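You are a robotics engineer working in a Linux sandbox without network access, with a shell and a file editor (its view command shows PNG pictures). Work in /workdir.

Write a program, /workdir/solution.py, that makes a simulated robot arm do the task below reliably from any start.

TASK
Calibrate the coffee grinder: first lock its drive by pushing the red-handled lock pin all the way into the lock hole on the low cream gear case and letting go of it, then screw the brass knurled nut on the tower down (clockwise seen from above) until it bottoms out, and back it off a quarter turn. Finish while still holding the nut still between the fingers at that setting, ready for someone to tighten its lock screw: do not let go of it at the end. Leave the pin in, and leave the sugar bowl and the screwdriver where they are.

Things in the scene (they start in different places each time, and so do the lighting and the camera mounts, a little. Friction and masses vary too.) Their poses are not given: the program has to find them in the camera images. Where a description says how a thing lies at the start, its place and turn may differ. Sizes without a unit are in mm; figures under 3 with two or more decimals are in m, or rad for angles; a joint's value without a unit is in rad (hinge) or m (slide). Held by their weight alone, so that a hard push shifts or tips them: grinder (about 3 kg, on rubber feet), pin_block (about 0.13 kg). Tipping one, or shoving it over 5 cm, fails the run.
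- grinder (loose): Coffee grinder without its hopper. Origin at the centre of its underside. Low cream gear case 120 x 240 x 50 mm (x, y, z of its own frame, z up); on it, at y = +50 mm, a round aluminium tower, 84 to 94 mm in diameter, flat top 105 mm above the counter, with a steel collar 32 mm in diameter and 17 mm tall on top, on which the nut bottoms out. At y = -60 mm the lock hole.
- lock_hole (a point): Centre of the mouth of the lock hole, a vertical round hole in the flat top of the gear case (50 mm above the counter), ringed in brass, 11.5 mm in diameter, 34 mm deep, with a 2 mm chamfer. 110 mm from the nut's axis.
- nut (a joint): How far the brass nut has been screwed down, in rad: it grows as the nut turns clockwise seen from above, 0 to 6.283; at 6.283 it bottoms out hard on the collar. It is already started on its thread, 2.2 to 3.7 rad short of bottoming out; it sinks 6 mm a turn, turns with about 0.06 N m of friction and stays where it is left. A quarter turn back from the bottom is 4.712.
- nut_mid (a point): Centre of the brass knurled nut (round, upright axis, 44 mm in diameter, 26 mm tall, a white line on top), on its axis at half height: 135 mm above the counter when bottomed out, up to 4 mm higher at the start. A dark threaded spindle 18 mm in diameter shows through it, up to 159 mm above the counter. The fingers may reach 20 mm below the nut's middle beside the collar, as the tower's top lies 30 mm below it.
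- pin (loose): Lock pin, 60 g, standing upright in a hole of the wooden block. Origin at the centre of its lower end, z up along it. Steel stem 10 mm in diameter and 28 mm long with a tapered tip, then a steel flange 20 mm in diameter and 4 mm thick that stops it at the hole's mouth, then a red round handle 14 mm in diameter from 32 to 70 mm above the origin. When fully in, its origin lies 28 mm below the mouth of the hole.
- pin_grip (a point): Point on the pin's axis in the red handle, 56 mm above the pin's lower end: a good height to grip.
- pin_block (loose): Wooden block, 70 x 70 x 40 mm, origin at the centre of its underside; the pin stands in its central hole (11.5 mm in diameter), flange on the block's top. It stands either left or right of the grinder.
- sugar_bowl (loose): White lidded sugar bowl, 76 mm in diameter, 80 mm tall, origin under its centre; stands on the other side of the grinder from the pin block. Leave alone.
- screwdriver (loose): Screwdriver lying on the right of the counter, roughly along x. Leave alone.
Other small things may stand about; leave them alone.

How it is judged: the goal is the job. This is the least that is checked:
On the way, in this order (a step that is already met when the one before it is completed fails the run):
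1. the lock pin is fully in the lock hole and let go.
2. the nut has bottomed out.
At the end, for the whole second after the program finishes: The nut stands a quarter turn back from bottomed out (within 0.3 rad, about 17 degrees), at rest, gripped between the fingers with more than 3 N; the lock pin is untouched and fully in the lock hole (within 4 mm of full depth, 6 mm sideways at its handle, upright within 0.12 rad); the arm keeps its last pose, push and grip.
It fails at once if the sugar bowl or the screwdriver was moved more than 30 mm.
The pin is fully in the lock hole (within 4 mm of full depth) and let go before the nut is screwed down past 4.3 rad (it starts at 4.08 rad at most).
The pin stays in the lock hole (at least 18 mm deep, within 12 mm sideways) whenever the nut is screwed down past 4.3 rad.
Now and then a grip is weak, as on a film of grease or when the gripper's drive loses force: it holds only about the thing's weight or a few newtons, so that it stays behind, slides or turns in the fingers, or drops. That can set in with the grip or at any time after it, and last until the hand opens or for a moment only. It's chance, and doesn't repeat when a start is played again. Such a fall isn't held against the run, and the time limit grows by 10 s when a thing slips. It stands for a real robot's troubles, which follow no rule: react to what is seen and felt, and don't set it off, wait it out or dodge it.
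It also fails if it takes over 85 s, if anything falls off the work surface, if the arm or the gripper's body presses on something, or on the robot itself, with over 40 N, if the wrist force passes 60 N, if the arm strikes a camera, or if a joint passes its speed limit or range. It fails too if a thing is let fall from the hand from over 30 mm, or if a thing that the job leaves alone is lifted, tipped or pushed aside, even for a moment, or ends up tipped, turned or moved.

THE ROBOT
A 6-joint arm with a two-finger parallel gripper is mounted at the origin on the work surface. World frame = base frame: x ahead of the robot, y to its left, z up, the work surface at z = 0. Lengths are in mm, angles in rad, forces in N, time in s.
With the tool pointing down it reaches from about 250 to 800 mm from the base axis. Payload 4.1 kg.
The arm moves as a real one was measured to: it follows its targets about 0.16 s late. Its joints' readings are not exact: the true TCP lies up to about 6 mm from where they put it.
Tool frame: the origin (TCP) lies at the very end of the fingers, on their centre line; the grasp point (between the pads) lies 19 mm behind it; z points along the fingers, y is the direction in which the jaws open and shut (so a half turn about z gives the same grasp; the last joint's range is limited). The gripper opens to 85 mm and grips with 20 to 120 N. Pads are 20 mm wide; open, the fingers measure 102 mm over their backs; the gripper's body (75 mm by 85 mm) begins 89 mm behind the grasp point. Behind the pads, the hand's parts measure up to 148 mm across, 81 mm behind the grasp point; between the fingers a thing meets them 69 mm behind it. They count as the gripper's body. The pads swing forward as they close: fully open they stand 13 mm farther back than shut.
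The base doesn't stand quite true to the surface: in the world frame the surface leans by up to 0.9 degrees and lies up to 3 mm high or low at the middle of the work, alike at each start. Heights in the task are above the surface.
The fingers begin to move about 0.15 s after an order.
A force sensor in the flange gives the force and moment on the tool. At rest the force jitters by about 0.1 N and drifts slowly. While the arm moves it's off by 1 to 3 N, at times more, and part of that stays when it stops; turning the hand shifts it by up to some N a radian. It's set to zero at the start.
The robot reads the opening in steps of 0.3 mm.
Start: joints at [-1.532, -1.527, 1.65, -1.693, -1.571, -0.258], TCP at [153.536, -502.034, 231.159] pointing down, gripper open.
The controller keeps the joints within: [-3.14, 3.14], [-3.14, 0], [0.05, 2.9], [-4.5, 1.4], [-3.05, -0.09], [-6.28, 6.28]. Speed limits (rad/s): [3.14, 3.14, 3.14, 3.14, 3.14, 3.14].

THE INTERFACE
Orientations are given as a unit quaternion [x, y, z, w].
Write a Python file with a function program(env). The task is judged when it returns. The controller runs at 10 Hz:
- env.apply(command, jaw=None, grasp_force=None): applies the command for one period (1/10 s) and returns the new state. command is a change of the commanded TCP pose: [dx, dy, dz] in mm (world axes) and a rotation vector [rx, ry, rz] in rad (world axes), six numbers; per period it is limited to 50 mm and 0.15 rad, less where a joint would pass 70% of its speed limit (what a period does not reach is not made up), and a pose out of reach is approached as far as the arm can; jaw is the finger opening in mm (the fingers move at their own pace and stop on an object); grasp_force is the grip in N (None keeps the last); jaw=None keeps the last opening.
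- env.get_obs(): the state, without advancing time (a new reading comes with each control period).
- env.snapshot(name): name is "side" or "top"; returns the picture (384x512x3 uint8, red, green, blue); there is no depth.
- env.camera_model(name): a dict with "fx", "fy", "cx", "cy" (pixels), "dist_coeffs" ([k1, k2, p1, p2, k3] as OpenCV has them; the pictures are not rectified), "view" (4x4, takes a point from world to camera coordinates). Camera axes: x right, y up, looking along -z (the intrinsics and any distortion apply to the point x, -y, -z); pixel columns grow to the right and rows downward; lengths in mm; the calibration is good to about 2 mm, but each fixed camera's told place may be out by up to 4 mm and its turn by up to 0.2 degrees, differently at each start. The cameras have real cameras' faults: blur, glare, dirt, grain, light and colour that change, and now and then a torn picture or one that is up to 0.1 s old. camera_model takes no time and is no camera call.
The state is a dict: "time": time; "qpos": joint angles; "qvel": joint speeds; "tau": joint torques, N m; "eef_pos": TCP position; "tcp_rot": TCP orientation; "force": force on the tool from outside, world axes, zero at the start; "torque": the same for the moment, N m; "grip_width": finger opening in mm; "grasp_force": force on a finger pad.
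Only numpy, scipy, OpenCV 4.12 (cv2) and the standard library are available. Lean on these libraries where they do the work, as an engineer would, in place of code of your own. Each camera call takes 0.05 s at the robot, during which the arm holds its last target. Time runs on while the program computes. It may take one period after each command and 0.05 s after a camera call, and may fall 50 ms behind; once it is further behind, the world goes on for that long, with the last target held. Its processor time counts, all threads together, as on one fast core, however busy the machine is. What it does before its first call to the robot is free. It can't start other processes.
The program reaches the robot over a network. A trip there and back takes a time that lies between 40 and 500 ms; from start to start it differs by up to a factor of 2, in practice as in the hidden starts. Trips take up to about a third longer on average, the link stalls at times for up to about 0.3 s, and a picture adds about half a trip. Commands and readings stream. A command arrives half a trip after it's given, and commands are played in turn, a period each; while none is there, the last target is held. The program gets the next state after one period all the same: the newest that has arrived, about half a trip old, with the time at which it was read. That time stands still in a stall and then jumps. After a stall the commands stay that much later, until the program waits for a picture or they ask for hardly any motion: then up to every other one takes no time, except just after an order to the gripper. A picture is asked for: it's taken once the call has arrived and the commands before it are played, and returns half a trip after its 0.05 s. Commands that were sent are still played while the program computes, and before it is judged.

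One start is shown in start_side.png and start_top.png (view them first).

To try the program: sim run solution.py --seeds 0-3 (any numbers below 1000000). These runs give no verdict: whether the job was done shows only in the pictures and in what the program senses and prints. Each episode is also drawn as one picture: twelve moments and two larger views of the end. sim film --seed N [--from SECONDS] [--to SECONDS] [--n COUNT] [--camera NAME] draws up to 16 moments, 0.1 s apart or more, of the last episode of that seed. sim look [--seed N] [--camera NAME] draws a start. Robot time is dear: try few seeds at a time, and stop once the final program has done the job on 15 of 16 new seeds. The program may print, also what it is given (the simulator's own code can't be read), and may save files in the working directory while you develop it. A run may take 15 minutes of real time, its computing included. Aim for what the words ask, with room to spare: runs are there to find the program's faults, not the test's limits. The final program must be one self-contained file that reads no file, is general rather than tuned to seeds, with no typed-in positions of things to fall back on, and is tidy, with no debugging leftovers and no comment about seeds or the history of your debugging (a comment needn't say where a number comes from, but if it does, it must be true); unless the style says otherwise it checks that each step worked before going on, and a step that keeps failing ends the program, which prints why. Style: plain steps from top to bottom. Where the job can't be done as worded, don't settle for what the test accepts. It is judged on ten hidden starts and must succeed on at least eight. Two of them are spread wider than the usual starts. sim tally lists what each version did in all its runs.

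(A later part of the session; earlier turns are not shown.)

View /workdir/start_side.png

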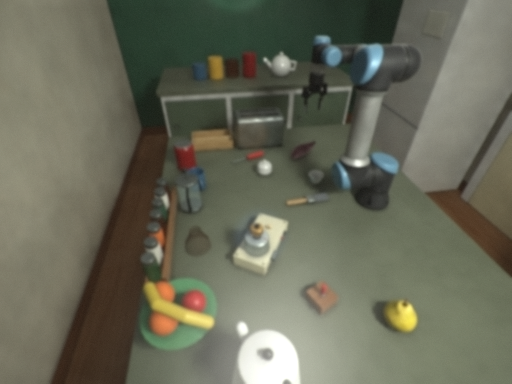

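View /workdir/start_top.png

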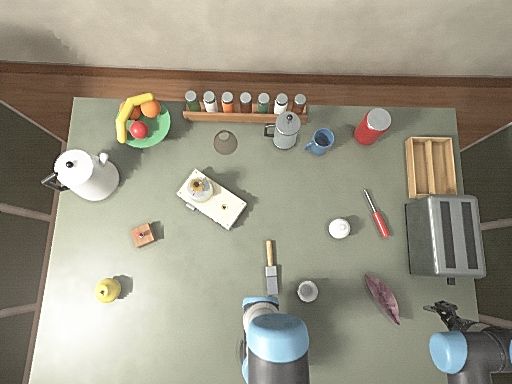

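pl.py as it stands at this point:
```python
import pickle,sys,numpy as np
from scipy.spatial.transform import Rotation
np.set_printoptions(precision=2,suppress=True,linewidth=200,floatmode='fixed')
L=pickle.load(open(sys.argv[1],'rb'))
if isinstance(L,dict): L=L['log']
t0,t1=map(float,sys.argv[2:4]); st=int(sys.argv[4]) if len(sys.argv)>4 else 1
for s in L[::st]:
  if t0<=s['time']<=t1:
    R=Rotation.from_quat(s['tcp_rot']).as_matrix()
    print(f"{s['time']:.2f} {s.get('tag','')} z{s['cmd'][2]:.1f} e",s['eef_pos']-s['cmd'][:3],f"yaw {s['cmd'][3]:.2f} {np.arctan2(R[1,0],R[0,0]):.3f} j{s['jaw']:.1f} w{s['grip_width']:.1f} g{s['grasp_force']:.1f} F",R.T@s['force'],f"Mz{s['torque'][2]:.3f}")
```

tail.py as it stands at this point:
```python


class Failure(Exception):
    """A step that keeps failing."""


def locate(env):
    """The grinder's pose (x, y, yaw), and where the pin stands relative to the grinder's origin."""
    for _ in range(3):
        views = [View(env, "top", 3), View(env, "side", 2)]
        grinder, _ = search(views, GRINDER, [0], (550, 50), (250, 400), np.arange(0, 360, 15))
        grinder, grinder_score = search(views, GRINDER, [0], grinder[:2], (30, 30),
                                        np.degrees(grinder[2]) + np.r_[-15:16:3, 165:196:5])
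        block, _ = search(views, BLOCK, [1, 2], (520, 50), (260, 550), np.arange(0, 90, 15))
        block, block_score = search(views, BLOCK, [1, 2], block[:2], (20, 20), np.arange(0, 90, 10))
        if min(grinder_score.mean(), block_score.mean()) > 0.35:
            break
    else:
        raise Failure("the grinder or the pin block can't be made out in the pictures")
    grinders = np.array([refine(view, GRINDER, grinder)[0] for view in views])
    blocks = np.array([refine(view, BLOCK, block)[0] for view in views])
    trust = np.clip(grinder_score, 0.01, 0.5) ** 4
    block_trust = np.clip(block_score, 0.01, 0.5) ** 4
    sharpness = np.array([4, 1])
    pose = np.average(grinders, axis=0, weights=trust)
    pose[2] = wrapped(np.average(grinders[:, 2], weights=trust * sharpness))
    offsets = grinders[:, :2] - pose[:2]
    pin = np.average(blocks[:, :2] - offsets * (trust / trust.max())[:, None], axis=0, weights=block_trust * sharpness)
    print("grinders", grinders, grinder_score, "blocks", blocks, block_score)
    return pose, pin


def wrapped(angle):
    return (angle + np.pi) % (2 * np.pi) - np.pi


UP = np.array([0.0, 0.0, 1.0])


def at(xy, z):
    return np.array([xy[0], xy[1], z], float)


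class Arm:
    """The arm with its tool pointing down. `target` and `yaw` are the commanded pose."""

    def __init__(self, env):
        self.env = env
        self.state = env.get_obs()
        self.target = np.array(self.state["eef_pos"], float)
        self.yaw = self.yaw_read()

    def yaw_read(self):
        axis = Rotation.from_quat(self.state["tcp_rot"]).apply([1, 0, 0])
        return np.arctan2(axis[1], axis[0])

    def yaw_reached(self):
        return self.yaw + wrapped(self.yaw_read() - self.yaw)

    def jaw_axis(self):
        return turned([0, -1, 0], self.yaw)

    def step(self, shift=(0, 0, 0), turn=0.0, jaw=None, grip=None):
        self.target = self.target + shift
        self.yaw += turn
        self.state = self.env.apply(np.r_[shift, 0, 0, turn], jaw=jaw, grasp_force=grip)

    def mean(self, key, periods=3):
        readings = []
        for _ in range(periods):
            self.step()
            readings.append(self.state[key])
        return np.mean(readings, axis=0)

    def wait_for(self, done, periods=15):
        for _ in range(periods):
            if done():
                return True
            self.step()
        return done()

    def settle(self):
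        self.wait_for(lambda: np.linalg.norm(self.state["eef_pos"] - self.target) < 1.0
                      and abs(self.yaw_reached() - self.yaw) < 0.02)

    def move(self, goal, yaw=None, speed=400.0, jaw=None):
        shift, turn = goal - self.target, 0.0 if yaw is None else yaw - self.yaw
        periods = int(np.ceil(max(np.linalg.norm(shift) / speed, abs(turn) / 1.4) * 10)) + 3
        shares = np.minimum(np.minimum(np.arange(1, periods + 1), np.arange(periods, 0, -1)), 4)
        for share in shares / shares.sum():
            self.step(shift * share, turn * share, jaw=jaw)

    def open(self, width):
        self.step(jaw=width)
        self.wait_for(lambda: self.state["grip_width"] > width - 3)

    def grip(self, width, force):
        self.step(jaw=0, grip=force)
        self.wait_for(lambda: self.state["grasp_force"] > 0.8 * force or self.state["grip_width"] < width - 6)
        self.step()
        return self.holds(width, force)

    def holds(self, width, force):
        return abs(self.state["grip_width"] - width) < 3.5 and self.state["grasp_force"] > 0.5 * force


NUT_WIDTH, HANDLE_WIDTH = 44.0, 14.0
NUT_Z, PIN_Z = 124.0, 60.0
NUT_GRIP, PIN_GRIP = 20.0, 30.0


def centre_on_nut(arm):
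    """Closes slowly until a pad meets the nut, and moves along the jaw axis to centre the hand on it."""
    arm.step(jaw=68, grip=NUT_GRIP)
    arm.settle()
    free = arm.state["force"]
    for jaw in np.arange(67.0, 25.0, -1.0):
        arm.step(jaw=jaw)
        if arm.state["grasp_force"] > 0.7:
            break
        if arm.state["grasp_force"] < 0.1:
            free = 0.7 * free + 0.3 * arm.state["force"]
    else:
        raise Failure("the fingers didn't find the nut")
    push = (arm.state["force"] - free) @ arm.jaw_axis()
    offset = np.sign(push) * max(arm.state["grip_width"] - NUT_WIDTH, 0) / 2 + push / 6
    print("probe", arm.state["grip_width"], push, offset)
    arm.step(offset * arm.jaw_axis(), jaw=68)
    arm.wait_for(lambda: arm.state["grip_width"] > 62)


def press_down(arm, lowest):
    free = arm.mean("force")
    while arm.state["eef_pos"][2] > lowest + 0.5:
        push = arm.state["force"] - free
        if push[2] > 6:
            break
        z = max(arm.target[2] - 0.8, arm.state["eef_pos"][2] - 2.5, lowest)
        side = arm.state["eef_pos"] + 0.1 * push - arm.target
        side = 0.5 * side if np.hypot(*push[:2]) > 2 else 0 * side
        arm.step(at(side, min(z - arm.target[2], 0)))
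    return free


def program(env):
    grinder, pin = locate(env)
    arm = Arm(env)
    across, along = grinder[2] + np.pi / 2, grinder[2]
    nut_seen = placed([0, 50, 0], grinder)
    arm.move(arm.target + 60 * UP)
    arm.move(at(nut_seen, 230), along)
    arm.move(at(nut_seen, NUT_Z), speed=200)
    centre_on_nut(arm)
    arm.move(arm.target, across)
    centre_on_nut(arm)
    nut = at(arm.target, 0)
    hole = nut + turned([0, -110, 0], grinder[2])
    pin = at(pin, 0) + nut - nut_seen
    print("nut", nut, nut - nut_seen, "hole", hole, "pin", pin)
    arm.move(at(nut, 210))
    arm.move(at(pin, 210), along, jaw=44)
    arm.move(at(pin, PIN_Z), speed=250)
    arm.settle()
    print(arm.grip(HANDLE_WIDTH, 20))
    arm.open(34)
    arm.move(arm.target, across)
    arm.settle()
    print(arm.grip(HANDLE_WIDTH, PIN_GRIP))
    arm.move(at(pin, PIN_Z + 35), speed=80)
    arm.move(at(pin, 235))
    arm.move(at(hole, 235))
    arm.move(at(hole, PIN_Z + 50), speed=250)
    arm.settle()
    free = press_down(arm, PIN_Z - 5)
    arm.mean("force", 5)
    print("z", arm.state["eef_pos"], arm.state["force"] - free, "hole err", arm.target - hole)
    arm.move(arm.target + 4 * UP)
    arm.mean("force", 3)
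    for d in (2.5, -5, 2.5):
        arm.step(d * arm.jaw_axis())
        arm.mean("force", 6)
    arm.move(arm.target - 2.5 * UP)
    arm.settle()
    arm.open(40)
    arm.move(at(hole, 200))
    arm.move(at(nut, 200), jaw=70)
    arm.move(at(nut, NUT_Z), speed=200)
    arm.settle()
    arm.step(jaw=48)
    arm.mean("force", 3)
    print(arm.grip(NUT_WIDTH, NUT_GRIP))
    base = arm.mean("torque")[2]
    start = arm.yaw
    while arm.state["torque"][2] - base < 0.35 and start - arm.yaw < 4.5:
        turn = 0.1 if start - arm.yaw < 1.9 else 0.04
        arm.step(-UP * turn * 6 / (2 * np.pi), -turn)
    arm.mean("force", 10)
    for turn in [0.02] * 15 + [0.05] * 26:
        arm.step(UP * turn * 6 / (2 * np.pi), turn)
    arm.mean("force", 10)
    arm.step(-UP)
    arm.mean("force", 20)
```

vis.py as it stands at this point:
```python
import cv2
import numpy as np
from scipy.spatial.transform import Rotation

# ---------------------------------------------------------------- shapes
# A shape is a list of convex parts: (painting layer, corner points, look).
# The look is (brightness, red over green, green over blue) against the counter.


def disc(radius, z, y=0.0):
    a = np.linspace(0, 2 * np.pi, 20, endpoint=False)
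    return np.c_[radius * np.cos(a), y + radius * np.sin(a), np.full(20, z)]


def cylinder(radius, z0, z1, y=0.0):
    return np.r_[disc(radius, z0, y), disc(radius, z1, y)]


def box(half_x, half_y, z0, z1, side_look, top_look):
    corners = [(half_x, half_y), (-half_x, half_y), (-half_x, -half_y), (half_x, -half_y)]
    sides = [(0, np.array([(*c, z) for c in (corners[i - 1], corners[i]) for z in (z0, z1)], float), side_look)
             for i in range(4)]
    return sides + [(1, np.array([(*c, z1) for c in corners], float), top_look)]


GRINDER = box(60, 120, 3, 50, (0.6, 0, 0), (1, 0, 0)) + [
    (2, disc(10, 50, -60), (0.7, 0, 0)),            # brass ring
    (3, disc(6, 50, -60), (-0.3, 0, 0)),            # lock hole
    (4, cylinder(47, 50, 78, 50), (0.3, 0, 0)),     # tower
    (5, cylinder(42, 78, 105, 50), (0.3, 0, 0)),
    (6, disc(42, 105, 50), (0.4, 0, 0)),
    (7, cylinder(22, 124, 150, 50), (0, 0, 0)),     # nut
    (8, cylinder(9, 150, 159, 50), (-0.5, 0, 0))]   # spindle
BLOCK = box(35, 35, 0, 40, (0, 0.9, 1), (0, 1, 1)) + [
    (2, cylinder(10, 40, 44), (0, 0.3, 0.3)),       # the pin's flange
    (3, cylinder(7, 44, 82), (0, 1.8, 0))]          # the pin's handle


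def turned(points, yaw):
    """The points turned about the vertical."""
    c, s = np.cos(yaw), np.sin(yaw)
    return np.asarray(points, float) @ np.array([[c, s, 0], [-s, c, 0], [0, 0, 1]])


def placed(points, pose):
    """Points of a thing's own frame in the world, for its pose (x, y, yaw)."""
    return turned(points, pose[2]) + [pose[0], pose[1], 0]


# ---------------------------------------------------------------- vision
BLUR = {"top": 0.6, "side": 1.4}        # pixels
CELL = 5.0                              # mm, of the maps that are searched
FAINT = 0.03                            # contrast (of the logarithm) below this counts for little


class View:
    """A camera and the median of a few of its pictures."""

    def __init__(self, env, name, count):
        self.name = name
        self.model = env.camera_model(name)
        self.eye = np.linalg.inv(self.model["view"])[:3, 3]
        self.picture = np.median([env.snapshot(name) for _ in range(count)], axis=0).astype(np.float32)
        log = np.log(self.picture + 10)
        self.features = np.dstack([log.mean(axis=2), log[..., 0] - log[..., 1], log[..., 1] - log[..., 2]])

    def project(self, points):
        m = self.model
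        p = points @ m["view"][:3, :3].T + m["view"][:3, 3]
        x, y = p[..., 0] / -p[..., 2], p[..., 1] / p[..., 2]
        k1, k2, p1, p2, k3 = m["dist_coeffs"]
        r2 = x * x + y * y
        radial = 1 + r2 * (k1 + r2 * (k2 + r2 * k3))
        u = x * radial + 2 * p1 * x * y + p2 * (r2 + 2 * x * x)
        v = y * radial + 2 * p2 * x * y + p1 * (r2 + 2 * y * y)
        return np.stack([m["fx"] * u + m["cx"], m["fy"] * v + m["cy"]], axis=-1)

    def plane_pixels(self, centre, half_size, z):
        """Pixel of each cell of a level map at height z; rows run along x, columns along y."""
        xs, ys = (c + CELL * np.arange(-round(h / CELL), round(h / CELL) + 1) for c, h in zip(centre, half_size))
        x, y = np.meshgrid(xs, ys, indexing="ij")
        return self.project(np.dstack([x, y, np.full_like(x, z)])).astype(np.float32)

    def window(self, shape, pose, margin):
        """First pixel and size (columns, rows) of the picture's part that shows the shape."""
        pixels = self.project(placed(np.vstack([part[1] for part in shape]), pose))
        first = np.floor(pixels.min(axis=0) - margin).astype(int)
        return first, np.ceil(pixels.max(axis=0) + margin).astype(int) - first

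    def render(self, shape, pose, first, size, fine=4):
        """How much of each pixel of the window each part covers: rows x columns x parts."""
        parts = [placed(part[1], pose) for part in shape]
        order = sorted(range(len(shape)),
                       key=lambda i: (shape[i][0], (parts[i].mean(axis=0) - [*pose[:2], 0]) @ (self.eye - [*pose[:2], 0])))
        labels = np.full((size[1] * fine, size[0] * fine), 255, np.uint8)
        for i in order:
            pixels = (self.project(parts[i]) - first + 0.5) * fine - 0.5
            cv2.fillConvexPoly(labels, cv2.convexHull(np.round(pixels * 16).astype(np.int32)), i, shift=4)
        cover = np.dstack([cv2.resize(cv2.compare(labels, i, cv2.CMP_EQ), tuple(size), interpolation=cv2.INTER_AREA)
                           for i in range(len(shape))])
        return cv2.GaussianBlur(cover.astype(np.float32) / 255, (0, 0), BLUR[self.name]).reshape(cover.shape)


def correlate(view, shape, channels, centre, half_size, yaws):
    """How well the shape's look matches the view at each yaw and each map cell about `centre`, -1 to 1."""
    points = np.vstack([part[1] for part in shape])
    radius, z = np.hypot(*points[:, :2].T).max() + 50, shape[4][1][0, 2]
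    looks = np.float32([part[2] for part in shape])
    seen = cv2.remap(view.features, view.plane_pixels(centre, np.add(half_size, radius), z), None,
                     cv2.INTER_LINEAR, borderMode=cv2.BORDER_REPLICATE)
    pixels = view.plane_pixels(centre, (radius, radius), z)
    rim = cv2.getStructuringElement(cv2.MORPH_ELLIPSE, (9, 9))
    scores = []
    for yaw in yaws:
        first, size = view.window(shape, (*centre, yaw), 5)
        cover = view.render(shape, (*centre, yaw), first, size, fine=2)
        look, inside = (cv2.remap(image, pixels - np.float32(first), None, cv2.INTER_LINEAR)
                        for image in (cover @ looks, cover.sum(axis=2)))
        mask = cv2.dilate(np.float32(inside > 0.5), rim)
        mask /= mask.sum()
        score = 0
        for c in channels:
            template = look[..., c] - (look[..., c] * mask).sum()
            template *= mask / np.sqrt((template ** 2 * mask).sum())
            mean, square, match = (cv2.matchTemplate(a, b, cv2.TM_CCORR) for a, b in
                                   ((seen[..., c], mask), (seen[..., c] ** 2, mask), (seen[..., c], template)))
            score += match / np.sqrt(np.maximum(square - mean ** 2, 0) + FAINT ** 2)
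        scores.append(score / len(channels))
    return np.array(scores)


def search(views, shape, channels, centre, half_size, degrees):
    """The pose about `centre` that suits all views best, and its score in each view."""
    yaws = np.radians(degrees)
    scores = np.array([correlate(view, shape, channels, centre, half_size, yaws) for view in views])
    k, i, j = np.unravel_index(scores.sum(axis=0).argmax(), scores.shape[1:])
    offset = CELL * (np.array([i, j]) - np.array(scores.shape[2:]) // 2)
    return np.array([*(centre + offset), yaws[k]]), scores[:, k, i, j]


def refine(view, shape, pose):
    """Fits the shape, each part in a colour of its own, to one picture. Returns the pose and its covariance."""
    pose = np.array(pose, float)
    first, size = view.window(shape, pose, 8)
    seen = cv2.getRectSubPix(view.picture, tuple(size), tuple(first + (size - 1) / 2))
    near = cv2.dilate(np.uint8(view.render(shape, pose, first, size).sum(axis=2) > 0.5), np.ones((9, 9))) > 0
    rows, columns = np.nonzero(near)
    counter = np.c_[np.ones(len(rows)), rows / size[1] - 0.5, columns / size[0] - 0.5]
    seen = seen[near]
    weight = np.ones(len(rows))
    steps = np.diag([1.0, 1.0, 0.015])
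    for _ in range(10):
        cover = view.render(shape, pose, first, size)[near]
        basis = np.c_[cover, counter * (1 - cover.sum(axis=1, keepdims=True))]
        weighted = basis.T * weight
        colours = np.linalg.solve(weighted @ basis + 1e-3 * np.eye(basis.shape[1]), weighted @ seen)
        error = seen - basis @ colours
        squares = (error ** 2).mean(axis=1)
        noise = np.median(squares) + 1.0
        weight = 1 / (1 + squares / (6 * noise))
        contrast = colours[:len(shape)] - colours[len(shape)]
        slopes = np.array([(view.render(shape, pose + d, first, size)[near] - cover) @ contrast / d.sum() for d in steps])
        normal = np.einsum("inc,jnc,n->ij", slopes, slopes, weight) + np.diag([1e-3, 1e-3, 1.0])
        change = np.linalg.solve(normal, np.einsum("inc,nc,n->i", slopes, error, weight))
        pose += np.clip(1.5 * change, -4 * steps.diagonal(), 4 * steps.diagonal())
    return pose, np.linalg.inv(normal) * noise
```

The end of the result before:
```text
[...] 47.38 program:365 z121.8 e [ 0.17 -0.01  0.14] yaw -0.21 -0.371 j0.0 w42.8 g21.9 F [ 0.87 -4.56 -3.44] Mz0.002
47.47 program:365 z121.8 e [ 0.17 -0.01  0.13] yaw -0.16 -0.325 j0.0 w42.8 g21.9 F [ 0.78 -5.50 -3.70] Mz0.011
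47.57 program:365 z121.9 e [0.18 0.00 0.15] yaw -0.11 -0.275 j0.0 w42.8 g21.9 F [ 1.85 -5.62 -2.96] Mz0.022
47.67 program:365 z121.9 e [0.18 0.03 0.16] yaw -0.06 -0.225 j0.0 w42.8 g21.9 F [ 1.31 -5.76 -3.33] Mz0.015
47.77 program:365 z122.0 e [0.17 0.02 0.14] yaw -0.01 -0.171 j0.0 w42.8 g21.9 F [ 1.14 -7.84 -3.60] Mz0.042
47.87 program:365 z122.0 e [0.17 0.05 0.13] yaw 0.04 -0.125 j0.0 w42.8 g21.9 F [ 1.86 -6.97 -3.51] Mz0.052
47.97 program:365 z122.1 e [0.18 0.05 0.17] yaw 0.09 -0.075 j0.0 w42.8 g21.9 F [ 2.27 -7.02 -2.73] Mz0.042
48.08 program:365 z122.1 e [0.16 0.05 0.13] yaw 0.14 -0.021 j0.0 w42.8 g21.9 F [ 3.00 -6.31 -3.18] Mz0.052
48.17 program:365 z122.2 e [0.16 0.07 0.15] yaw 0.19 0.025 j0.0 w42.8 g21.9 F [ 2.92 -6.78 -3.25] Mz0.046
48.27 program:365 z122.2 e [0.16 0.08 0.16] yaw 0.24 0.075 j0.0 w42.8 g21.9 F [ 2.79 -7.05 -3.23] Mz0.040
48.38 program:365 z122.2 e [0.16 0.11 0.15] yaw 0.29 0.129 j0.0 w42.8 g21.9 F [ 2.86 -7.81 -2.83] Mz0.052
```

```bash
cd /workdir; python3 pl.py $(ls -t runs/*|head -1) 50.3 90 2| cut -c1-140; python3 pl.py $(ls -t runs/*|head -1) 15.6 17 | cut -c1-140
```

View /workdir/pics/film_14_1.png

```text
50.47 program:368 z121.2 e [0.29 0.15 1.06] yaw 0.29 0.285 j0.0 w42.8 g22.6 F [ -0.23  -8.38 -13.13] Mz0.053
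50.67 program:368 z121.2 e [0.30 0.15 1.09] yaw 0.29 0.285 j0.0 w42.8 g22.6 F [ -0.19  -8.63 -12.96] Mz0.061
50.88 program:368 z121.2 e [0.29 0.16 1.07] yaw 0.29 0.285 j0.0 w42.8 g22.6 F [ -0.26  -8.44 -13.01] Mz0.050
51.08 program:368 z121.2 e [0.28 0.15 1.05] yaw 0.29 0.285 j0.0 w42.8 g22.6 F [ -0.26  -8.59 -13.02] Mz0.035
51.27 program:368 z121.2 e [0.29 0.14 1.06] yaw 0.29 0.285 j0.0 w42.8 g22.6 F [ -0.48  -8.53 -12.93] Mz0.054
51.45 program:368 z121.2 e [0.28 0.17 1.06] yaw 0.29 0.285 j0.0 w42.8 g22.6 F [  0.04  -8.20 -13.20] Mz0.040
15.66 program:329 z60.0 e [-0.06 -0.03  0.66] yaw 0.53 0.534 j44.0 w43.9 g0.0 F [ 4.93 -8.36  0.46] Mz0.148
15.77 program:330 z60.0 e [-0.04 -0.01  0.13] yaw 0.53 0.534 j0.0 w43.9 g0.0 F [ 5.19 -8.47  0.27] Mz0.159
15.88 program:330 z60.0 e [-0.01  0.01  0.03] yaw 0.53 0.534 j0.0 w43.9 g0.0 F [ 4.82 -8.34  0.28] Mz0.172
15.97 program:330 z60.0 e [ 0.01 -0.00  0.04] yaw 0.53 0.534 j0.0 w40.4 g0.0 F [ 4.88 -8.48  0.26] Mz0.146
16.05 program:330 z60.0 e [-0.02  0.00  0.01] yaw 0.53 0.534 j0.0 w29.3 g0.0 F [ 4.86 -8.53  0.21] Mz0.157
16.18 program:330 z60.0 e [0.02 0.06 0.07] yaw 0.53 0.534 j0.0 w12.2 g22.4 F [ 4.37 -9.12 -1.13] Mz0.165
16.27 program:330 z60.0 e [0.03 0.07 0.12] yaw 0.53 0.534 j0.0 w12.2 g22.4 F [ 4.60 -9.01 -0.88] Mz0.163
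16.38 program:331 z60.0 e [0.04 0.09 0.13] yaw 0.53 0.535 j34.0 w12.2 g22.4 F [ 4.72 -8.84 -1.25] Mz0.166
16.48 program:331 z60.0 e [0.05 0.07 0.11] yaw 0.53 0.534 j34.0 w12.2 g22.4 F [ 4.66 -8.91 -0.88] Mz0.161
16.57 program:331 z60.0 e [-0.01  0.04  0.05] yaw 0.53 0.534 j34.0 w15.7 g0.0 F [ 4.82 -8.59  0.18] Mz0.162
16.68 program:331 z60.0 e [ 0.01 -0.01  0.00] yaw 0.53 0.534 j34.0 w30.6 g0.0 F [ 4.47 -8.62  0.14] Mz0.156
16.77 program:331 z60.0 e [ 0.00 -0.00 -0.01] yaw 0.53 0.534 j34.0 w33.9 g0.0 F [ 4.43 -8.57 -0.11] Mz0.154
16.88 program:332 z60.0 e [-0.01  0.02  0.00] yaw 0.57 0.534 j34.0 w33.9 g0.0 F [ 4.40 -8.51 -0.03] Mz0.140
16.97 program:332 z60.0 e [-0.01  0.02  0.00] yaw 0.63 0.536 j34.0 w33.9 g0.0 F [ 4.46 -8.33 -0.38] Mz0.153
```

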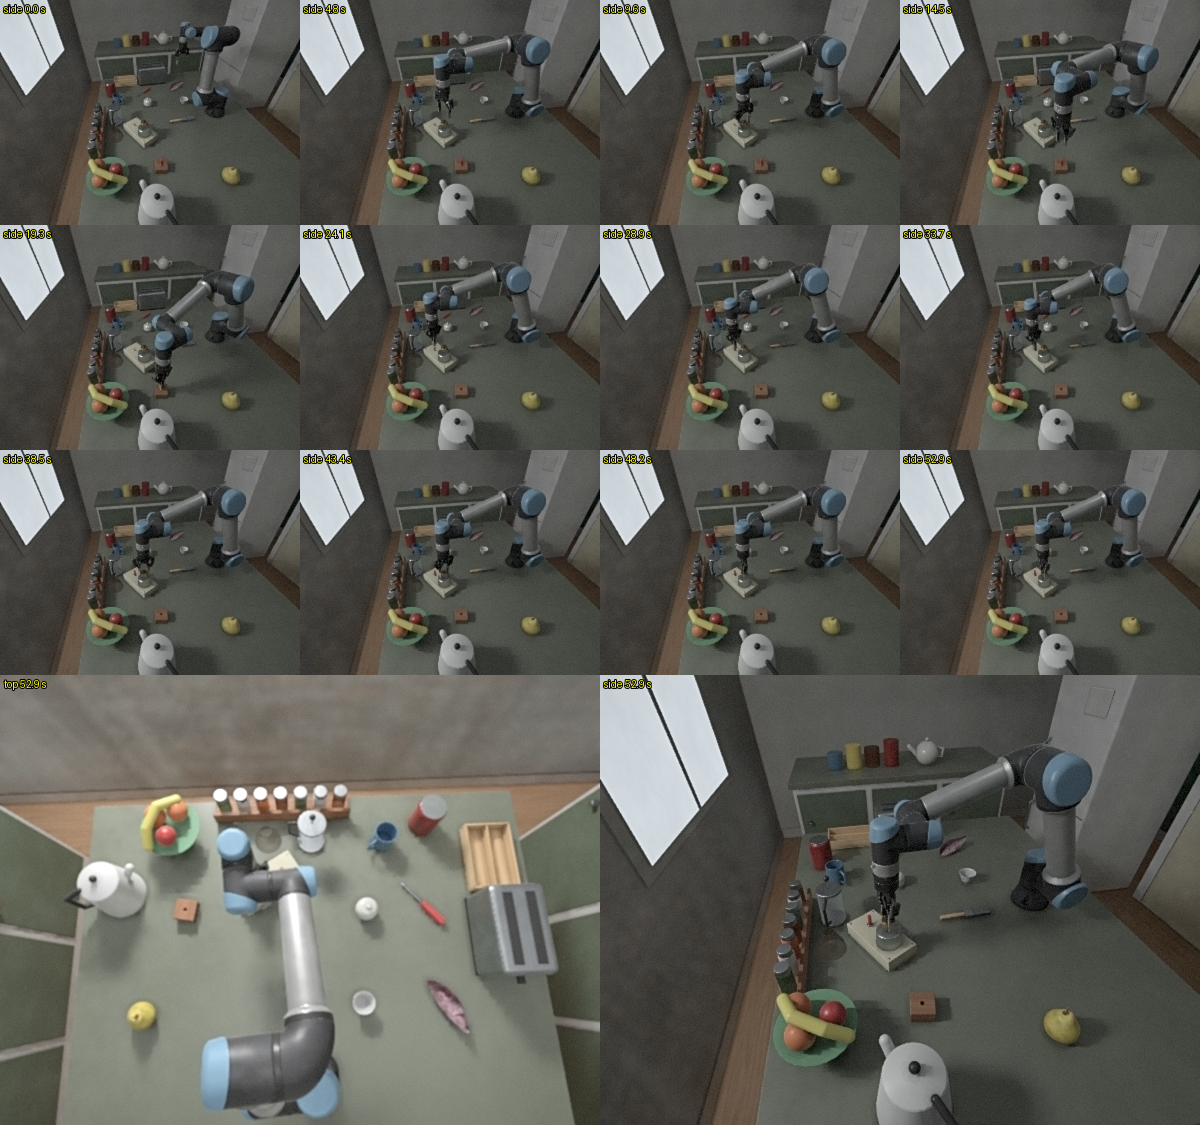

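```bash
cd /workdir; cat > tail.py <<'E'


def locate(env):
    """The grinder's pose (x, y, yaw) and the pin's place (x, y), with the cameras' errors alike in both."""
    for _ in range(TRIES):
        views = [View(env, "top", 3), View(env, "side", 2)]
        grinder, _ = search(views, GRINDER, [0], (550, 50), (250, 400), np.arange(0, 360, 15))
        grinder, grinder_score = search(views, GRINDER, [0], grinder[:2], (30, 30),
                                        np.degrees(grinder[2]) + np.r_[-15:16:3, 165:196:5])
        block, _ = search(views, BLOCK, [1, 2], (520, 50), (260, 550), np.arange(0, 90, 15))
        block, block_score = search(views, BLOCK, [1, 2], block[:2], (20, 20), np.arange(0, 90, 10))
        if min(grinder_score.mean(), block_score.mean()) > 0.35:
            break
    else:
        raise Failure("the grinder or the pin block can't be made out in the pictures")

    # A view counts less where the thing is hard to make out in it, and the top one is the sharper.
    grinders = np.array([refine(view, GRINDER, grinder) for view in views])
    blocks = np.array([refine(view, BLOCK, block) for view in views])
    trust, block_trust = np.clip([grinder_score, block_score], 0.01, 0.5) ** 4
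    sharpness = np.array([4, 1])
    place = np.average(grinders[:, :2], axis=0, weights=trust)
    yaw = np.average(grinders[:, 2], weights=trust * sharpness)
    camera_errors = (grinders[:, :2] - place) * (trust / trust.max())[:, None]
    pin = np.average(blocks[:, :2] - camera_errors, axis=0, weights=block_trust * sharpness)
    print("DBG", grinders.ravel() * [1, 1, 57.3, 1, 1, 57.3], grinder_score, blocks[:, :2].ravel(), block_score)
    return np.array([*place, yaw]), pin


# ---------------------------------------------------------------- the arm
class Arm:
    """The arm with its tool pointing down. `target` and `yaw` are the commanded pose."""

    def __init__(self, env):
        self.env = env
        self.state = env.get_obs()
        self.target = np.array(self.state["eef_pos"], float)
        self.yaw = 0.0
        self.yaw = self.yaw_reached()

    def yaw_reached(self):
        x, y, _ = Rotation.from_quat(self.state["tcp_rot"]).apply([1, 0, 0])
        return self.yaw + (np.arctan2(y, x) - self.yaw + np.pi) % (2 * np.pi) - np.pi

    def jaw_axis(self):
        return turned([0, -1, 0], self.yaw)

    def step(self, shift=(0, 0, 0), turn=0.0, jaw=None):
        self.target = self.target + shift
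        self.yaw += turn
        self.state = self.env.apply(np.r_[shift, 0, 0, turn], jaw=jaw, grasp_force=GRIP)

    def mean(self, key, periods=3):
        """Stands still and averages a reading."""
        readings = []
        for _ in range(periods):
            self.step()
            readings.append(self.state[key])
        return np.mean(readings, axis=0)

    def wait_for(self, done, periods=20):
        """Stands still until `done()`, for so many periods at most, and says whether it came about."""
        for _ in range(periods):
            if done():
                return True
            self.step()
        return done()

    def settle(self):
        if not self.wait_for(lambda: np.linalg.norm(self.state["eef_pos"] - self.target) < 2.0
                             and abs(self.yaw_reached() - self.yaw) < 0.02, 30):
            raise Failure(f"the arm doesn't reach {self.target.round()}")
        self.step()

    def move(self, goal, yaw=None, speed=400.0, jaw=None):
        """Sends a straight move with gentle ends. The arm arrives a little later."""
        shift, turn = goal - self.target, 0.0 if yaw is None else yaw - self.yaw
        periods = int(np.ceil(10 * max(np.linalg.norm(shift) / speed, abs(turn) / 1.4))) + 3
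        shares = np.minimum(np.minimum(np.arange(1, periods + 1), np.arange(periods, 0, -1)), 4)
        for share in shares / shares.sum():
            self.step(shift * share, turn * share, jaw)

    def travel(self, goal, yaw=None, jaw=None):
        """Goes up, across and down to the goal."""
        self.move(at(self.target, max(self.target[2], TRAVEL_Z)))
        self.move(at(goal, TRAVEL_Z), yaw, jaw=jaw)
        self.move(goal, speed=250)
        self.settle()

    def open(self, width):
        self.step(jaw=width)
        if not self.wait_for(lambda: self.state["grip_width"] > width - 4):
            raise Failure("the fingers don't open")

    def grip(self, width):
        """Closes on a thing of that width, and says whether it is held."""
        self.step(jaw=0)
        self.wait_for(lambda: self.state["grasp_force"] > 0.8 * GRIP or self.state["grip_width"] < width - 6, 15)
        self.step()
        return self.holds(width)

    def holds(self, width):
        return abs(self.state["grip_width"] - width) < 3.5 and self.state["grasp_force"] > 0.5 * GRIP

    def press_down(self, depth, free):
        """Goes down by `depth` at most, giving way sideways, and says whether something stopped the hand.

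        `free` is the force read without contact. The target never leads the arm by more than 2.5 mm,
        which bounds the push however late the readings come."""
        lowest = self.target[2] - depth
        stopped = arrived = 0
        while stopped < 5 and arrived < 3:
            position, push = self.state["eef_pos"], self.state["force"] - free
            shift = np.zeros(3)
            if np.hypot(*push[:2]) > 2:
                shift[:2] = 0.5 * (position + GIVE * push - self.target)[:2]
            if push[2] > PRESS:
                stopped += 1
            else:
                stopped = 0
                arrived += self.target[2] < lowest + 0.01 and position[2] < lowest + 1.5
                shift[2] = min(max(-0.8, position[2] - 2.5 - self.target[2], lowest - self.target[2]), 0)
            self.step(shift)
        return stopped > 0


# ---------------------------------------------------------------- the steps
def centre_on_nut(arm):
    """Closes slowly until a pad meets the nut, and moves along the jaw axis to centre the hand on it."""
    free = arm.state["force"]
    for jaw in np.arange(NUT_OPENING, 25, -1.0):
        arm.step(jaw=jaw)
        if arm.state["grasp_force"] > 0.7:
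            break
        if arm.state["grasp_force"] < 0.1:
            free = 0.7 * free + 0.3 * arm.state["force"]
    if arm.state["grasp_force"] <= 0.7 or arm.state["grip_width"] < NUT_WIDTH - 4:
        raise Failure("the fingers don't find the nut")
    push = (arm.state["force"] - free) @ arm.jaw_axis()
    offset = np.sign(push) * max(arm.state["grip_width"] - NUT_WIDTH, 0) / 2 + push / PAD_STIFFNESS
    print("DBG probe %.1f %.1f %.1f" % (arm.state["grip_width"], push, offset))
    arm.step(offset * arm.jaw_axis(), jaw=NUT_OPENING)
    arm.open(NUT_OPENING)


def grip_firmly(arm, width, opening):
    """Grips a thing that can't sink and leans on it: a weak grip slides instead, and is taken anew.

    Returns the force read without contact, or None if there is nothing between the fingers."""
    start = arm.target
    for _ in range(TRIES):
        free = arm.mean("force")
        arm.step(jaw=width + 6)
        arm.step()
        held = arm.grip(width)
        if arm.state["grip_width"] < width - 6:
            return None
        if held:
            arm.step(-LEAN * UP)
            if arm.wait_for(lambda: (arm.state["force"] - free)[2] > PRESS, 12):
                return free
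        print("The grip is weak: gripping again.")
        arm.open(opening)
        arm.move(start)
        arm.settle()
    raise Failure("the grip stays weak")


def take_pin(arm, place, yaw):
    """Takes the standing pin, and says whether it was there. A first pinch across centres it on the pads."""
    arm.travel(place, yaw - np.pi / 2, jaw=PIN_OPENING)
    arm.grip(HANDLE_WIDTH)
    found = arm.state["grip_width"] > HANDLE_WIDTH - 6
    arm.open(PIN_OPENING)
    if not found:
        return False
    arm.move(place, yaw)
    arm.settle()
    return grip_firmly(arm, HANDLE_WIDTH, PIN_OPENING) is not None


def feels_walls(arm):
    """Says whether the held pin meets a wall to either side, and if so leaves it midway between them."""
    middle, axis = arm.target, arm.jaw_axis()
    pushes = []
    for side in (1, -1):
        arm.step(middle + 2.5 * side * axis - arm.target)
        arm.wait_for(lambda: side * (arm.state["eef_pos"] - middle) @ axis > 1.2, 12)
        arm.step()
        pushes.append(arm.mean("force", 2) @ axis)
    arm.step(middle - arm.target)
    print("DBG walls", pushes[1] - pushes[0], pushes)
    return pushes[1] - pushes[0] > 5


def insert_pin(arm, hole, yaw):
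    """Seats the held pin in the lock hole and lets go. Returns False if the pin slipped from the hand."""
    seated_z = PIN_Z + CASE_HEIGHT - BLOCK_HEIGHT
    hover_z = seated_z + STEM_LENGTH + 18
    for offset in SEARCH:
        free = arm.mean("force")
        stopped = arm.press_down(hover_z - seated_z + 10, free)
        print("DBG stop", stopped, arm.state["eef_pos"] - at(hole, seated_z), arm.state["force"] - free, arm.state["time"])
        if not arm.holds(HANDLE_WIDTH):
            return False
        deep = arm.state["eef_pos"][2] < seated_z + STEM_LENGTH / 2
        arm.step(3.5 * UP)
        if feels_walls(arm):
            arm.move(arm.target - 2 * UP)
            arm.settle()
            arm.open(PIN_OPENING)
            return stopped and deep
        arm.move(at(arm.target, hover_z), speed=100)
        arm.move(at(hole + turned([*offset, 0], yaw), hover_z))
        arm.settle()
    raise Failure("the pin doesn't find the lock hole")


def turn_nut(arm, turn):
    """One period of turning (anticlockwise is positive), following the thread up or down."""
    arm.step(UP * PITCH * turn / (2 * np.pi), turn)


def still_leaning(arm, free):
    """A grip that weakens, even for a moment, lets the push on the nut go."""
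    return arm.holds(NUT_WIDTH) and (arm.state["force"] - free)[2] > 0.75 * PRESS


def screw_down(arm, free):
    """Turns clockwise until the torque jumps. Returns the yaw at which the nut sits on the collar, unstrained,
    or None if the grip slipped."""
    torques = [arm.mean("torque")[2]]
    start = arm.yaw
    while arm.state["torque"][2] < np.median(torques[-10:]) + 0.25:
        if not still_leaning(arm, free) or start - arm.yaw > 4.4:
            return None
        torques.append(arm.state["torque"][2])
        turn_nut(arm, -0.06 if arm.yaw_reached() - arm.yaw < 0.4 else 0.0)
    arm.settle()
    strain = arm.mean("torque")[2] - np.median(torques[-10:])
    print("DBG bottom", start - arm.yaw, strain, (arm.state["force"] - free)[2], arm.state["time"])
    return arm.yaw + strain / TWIST_STIFFNESS if strain > 0.2 else None


def back_off(arm, free, goal):
    """Turns back to the yaw `goal`, and says whether the grip held all the way."""
    periods = 24
    turn = (goal - arm.yaw) / periods
    for _ in range(periods):
        turn_nut(arm, turn)
        if not still_leaning(arm, free):
            return False
    arm.settle()
    print("DBG back", (arm.state["force"] - free)[2])
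    return still_leaning(arm, free)


def calibrate(env):
    # 1. Find the grinder and the pin in the pictures.
    grinder, pin = locate(env)
    arm = Arm(env)
    yaw = (grinder[2] + np.pi / 2) % np.pi - np.pi / 2      # jaws along the gear case
    nut_seen = placed([0, 50, 0], grinder)

    # 2. Feel for the nut from two sides. That gives the cameras' error against the arm.
    arm.move(arm.target + 50 * UP)
    arm.travel(at(nut_seen, NUT_Z), yaw - np.pi / 2, jaw=NUT_OPENING + 6)
    centre_on_nut(arm)
    arm.move(arm.target, yaw)
    arm.settle()
    centre_on_nut(arm)
    nut = at(arm.target, 0)
    hole = nut + turned([0, -110, 0], grinder[2])
    pin = at(pin, 0) + nut - nut_seen
    print("DBG nut", nut - nut_seen)

    # 3. Put the pin in the lock hole. A pin that slips is looked for in the hole or in its block.
    seated_z = PIN_Z + CASE_HEIGHT - BLOCK_HEIGHT
    place = at(pin, PIN_Z)
    for _ in range(TRIES):
        if not take_pin(arm, place, yaw):
            raise Failure("the pin isn't there")
        arm.move(arm.target + 35 * UP, speed=100)
        arm.move(at(arm.target, TRAVEL_Z))
        if not arm.holds(HANDLE_WIDTH):
            print("The pin stayed behind.")
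            continue
        arm.travel(at(hole, seated_z + STEM_LENGTH + 18))
        if insert_pin(arm, hole, yaw):
            break
        print("The pin slipped.")
        place = at(hole, seated_z)
    else:
        raise Failure("the pin keeps slipping")

    # 4. Screw the nut down and back it off a quarter turn. After a slip, find the bottom again.
    arm.travel(at(nut, NUT_Z), yaw + 1.0, jaw=NUT_OPENING)
    for _ in range(TRIES):
        free = grip_firmly(arm, NUT_WIDTH, NUT_OPENING)
        if free is None:
            raise Failure("the nut isn't between the fingers")
        bottom = screw_down(arm, free)
        if bottom is not None and back_off(arm, free, bottom + np.pi / 2):
            break
        print("The grip on the nut slipped: starting over.")
        arm.open(NUT_OPENING)
        arm.move(at(nut, NUT_Z), max(arm.yaw, -1.0))
        arm.settle()
    else:
        raise Failure("the grip on the nut keeps slipping")

    # 5. Stop leaning on the nut, and keep holding it.
    arm.step(LEAN * UP)
    arm.mean("force", 6)
    for _ in range(TRIES):
        if arm.holds(NUT_WIDTH):
            return
        arm.open(NUT_OPENING)
        arm.grip(NUT_WIDTH)
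    raise Failure("the nut can't be held")


def program(env):
    try:
        calibrate(env)
        print("Done: the pin is in, and the nut is held a quarter turn back from the bottom.")
    except Failure as reason:
        print(f"Stopped: {reason}.")
E
python3 - <<'E'
s=open('vis.py').read()
s=s.replace("    return pose, np.linalg.inv(normal) * noise","    return pose").replace(" Returns the pose and its covariance."," Returns the pose.")
s=s.replace("Rotation\n",'''Rotation

# Lengths in mm, angles in rad, forces in N.
NUT_WIDTH, HANDLE_WIDTH, STEM_LENGTH, PITCH = 44.0, 14.0, 28.0, 6.0
CASE_HEIGHT, BLOCK_HEIGHT = 50.0, 40.0
NUT_Z, PIN_Z, TRAVEL_Z = 124.0, 60.0, 230.0     # TCP heights: on the nut, on the pin in its block, on the way
NUT_OPENING, PIN_OPENING = 66.0, 38.0
GRIP = 20.0                 # light enough for the pads to slide on the bottomed nut and leave the grinder be
PRESS = 7.0                 # push that counts as firm contact
LEAN = 1.3                  # how far the hand is lowered to push on what it grips
GIVE = 0.1                  # mm the hand gives way sideways for a newton
PAD_STIFFNESS = 6.0         # N/mm, of one finger against the nut
TWIST_STIFFNESS = 22.0      # N m/rad, of the grip on the nut
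SEARCH = [(4.5, 0), (-4.5, 0), (0, 4.5), (0, -4.5), (0, 0)]     # where to try after missing the lock hole
TRIES = 4
UP = np.array([0.0, 0.0, 1.0])


class Failure(Exception):
    """A step that keeps failing."""


def at(xy, z):
    return np.array([xy[0], xy[1], z], float)

''',1)
open('vis.py','w').write(s)
E
cat vis.py tail.py wrap.py > dev.py; sim run dev.py --seeds 2-5
```

```text
seed 2: ran (53.15 s, 0.31 s of it while the program computed)
  peaks (forces smoothed over 0.04 s; joint_speed as a share of its limit): {'wrist_N': 29.02, 'joint_speed': 0.6}
  printed:
    DBG [535.83 -11.16 331.32 539.73  -7.15 332.11] [0.71 0.9 ] [518.01 436.28 520.86 441.27] [0.76 0.94]
    DBG probe 48.5 1.0 2.4
    DBG probe 48.0 2.1 2.3
    DBG nut [-3.24 -0.89  0.  ]
    DBG stop True [ 1.5  -0.92  4.54] [-4.85  1.76 27.67] 34.7083
    DBG walls 12.554486514847836 [np.float64(-5.429636683065398), np.float64(7.124849831782438)]
    DBG bottom 3.060000000000002 0.8207701956773137 10.266379644022317 48.1
    DBG back 12.314774662060694
    Done: the pin is in, and the nut is held a quarter turn back from the bottom.
    runs/r173456_13680.pkl
seed 3: ran (61.72 s, 0.29 s of it while the program computed)
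  peaks (forces smoothed over 0.04 s; joint_speed as a share of its limit): {'wrist_N': 28.06, 'joint_speed': 0.41}
  printed:
    DBG [586.23  28.38   5.62 586.61  27.95   5.5 ] [0.68 0.81] [ 590.59 -221.64  592.84 -212.67] [0.84 0.93]
    DBG probe 48.0 -3.2 -2.5
    DBG probe 53.1 -2.8 -5.0
    DBG nut [2.01 5.24 0.  ]
    The grip is weak: gripping again.
    The grip is weak: gripping again.
    DBG stop True [ 0.91 -0.23 -0.81] [-8.4   1.45 26.84] 41.7083
    DBG walls 12.196503879763565 [np.float64(-4.562675311686561), np.float64(7.633828568077005)]
    DBG bottom 3.8400000000000025 0.9157671319419529 7.642927506887635 56.5833
    DBG back 11.240768775412928
    Done: the pin is in, and the nut is held a quarter turn back from the bottom.
    runs/r173682_13684.pkl
seed 4: ran (53.47 s, 0.27 s of it while the program computed)
  peaks (forces smoothed over 0.04 s; joint_speed as a share of its limit): {'wrist_N': 17.37, 'joint_speed': 0.43}
  printed:
    DBG [579.03  46.36 330.3  586.16  50.83 331.58] [0.68 0.88] [ 547.39 -163.73  555.46 -158.83] [0.81 0.79]
    DBG probe 49.1 -3.1 -3.0
    DBG probe 50.9 -3.5 -4.1
    DBG nut [4.63 2.03 0.  ]
    DBG stop True [ 1.02 -0.48 -0.41] [-3.68  0.69 17.27] 34.6583
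    DBG walls 13.187164179759979 [np.float64(-6.3071678912603755), np.float64(6.879996288499602)]
    DBG bottom 3.060000000000002 0.9595120020603736 9.347543657809798 48.2667
    DBG back 10.481598739477658
    Done: the pin is in, and the nut is held a quarter turn back from the bottom.
    runs/r173376_13685.pkl
seed 5: ran (56.56 s, 0.5 s of it while the program computed)
  peaks (forces smoothed over 0.04 s; joint_speed as a share of its limit): {'wrist_N': 33.5, 'joint_speed': 0.41}
  printed:
    DBG [539.25 190.41 345.39 541.49 193.17 346.62] [0.54 0.6 ] [ 492.56 -190.94  496.81 -186.82] [0.87 0.93]
    DBG probe 43.4 2.1 0.3
    DBG probe 44.2 2.9 0.6
    DBG nut [-0.48 -0.47  0.  ]
    DBG stop True [ 0.85 -0.07 -1.26] [-10.23  -0.76  32.11] 36.4083
    DBG walls 13.690514470696906 [np.float64(-2.9678171882998146), np.float64(10.72269728239709)]
    DBG bottom 3.8400000000000025 0.9802024736491821 8.075645741215958 51.3
    DBG back 11.104903862913012
    Done: the pin is in, and the nut is held a quarter turn back from the bottom.
    runs/r173465_13682.pkl
seed 2 drawn, picture: /workdir/pics/film_18_2.png
seed 3 drawn, picture: /workdir/pics/film_18_3.png
seed 4 drawn, picture: /workdir/pics/film_18_4.png
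seed 5 drawn, picture: /workdir/pics/film_18_5.png
4 run
```

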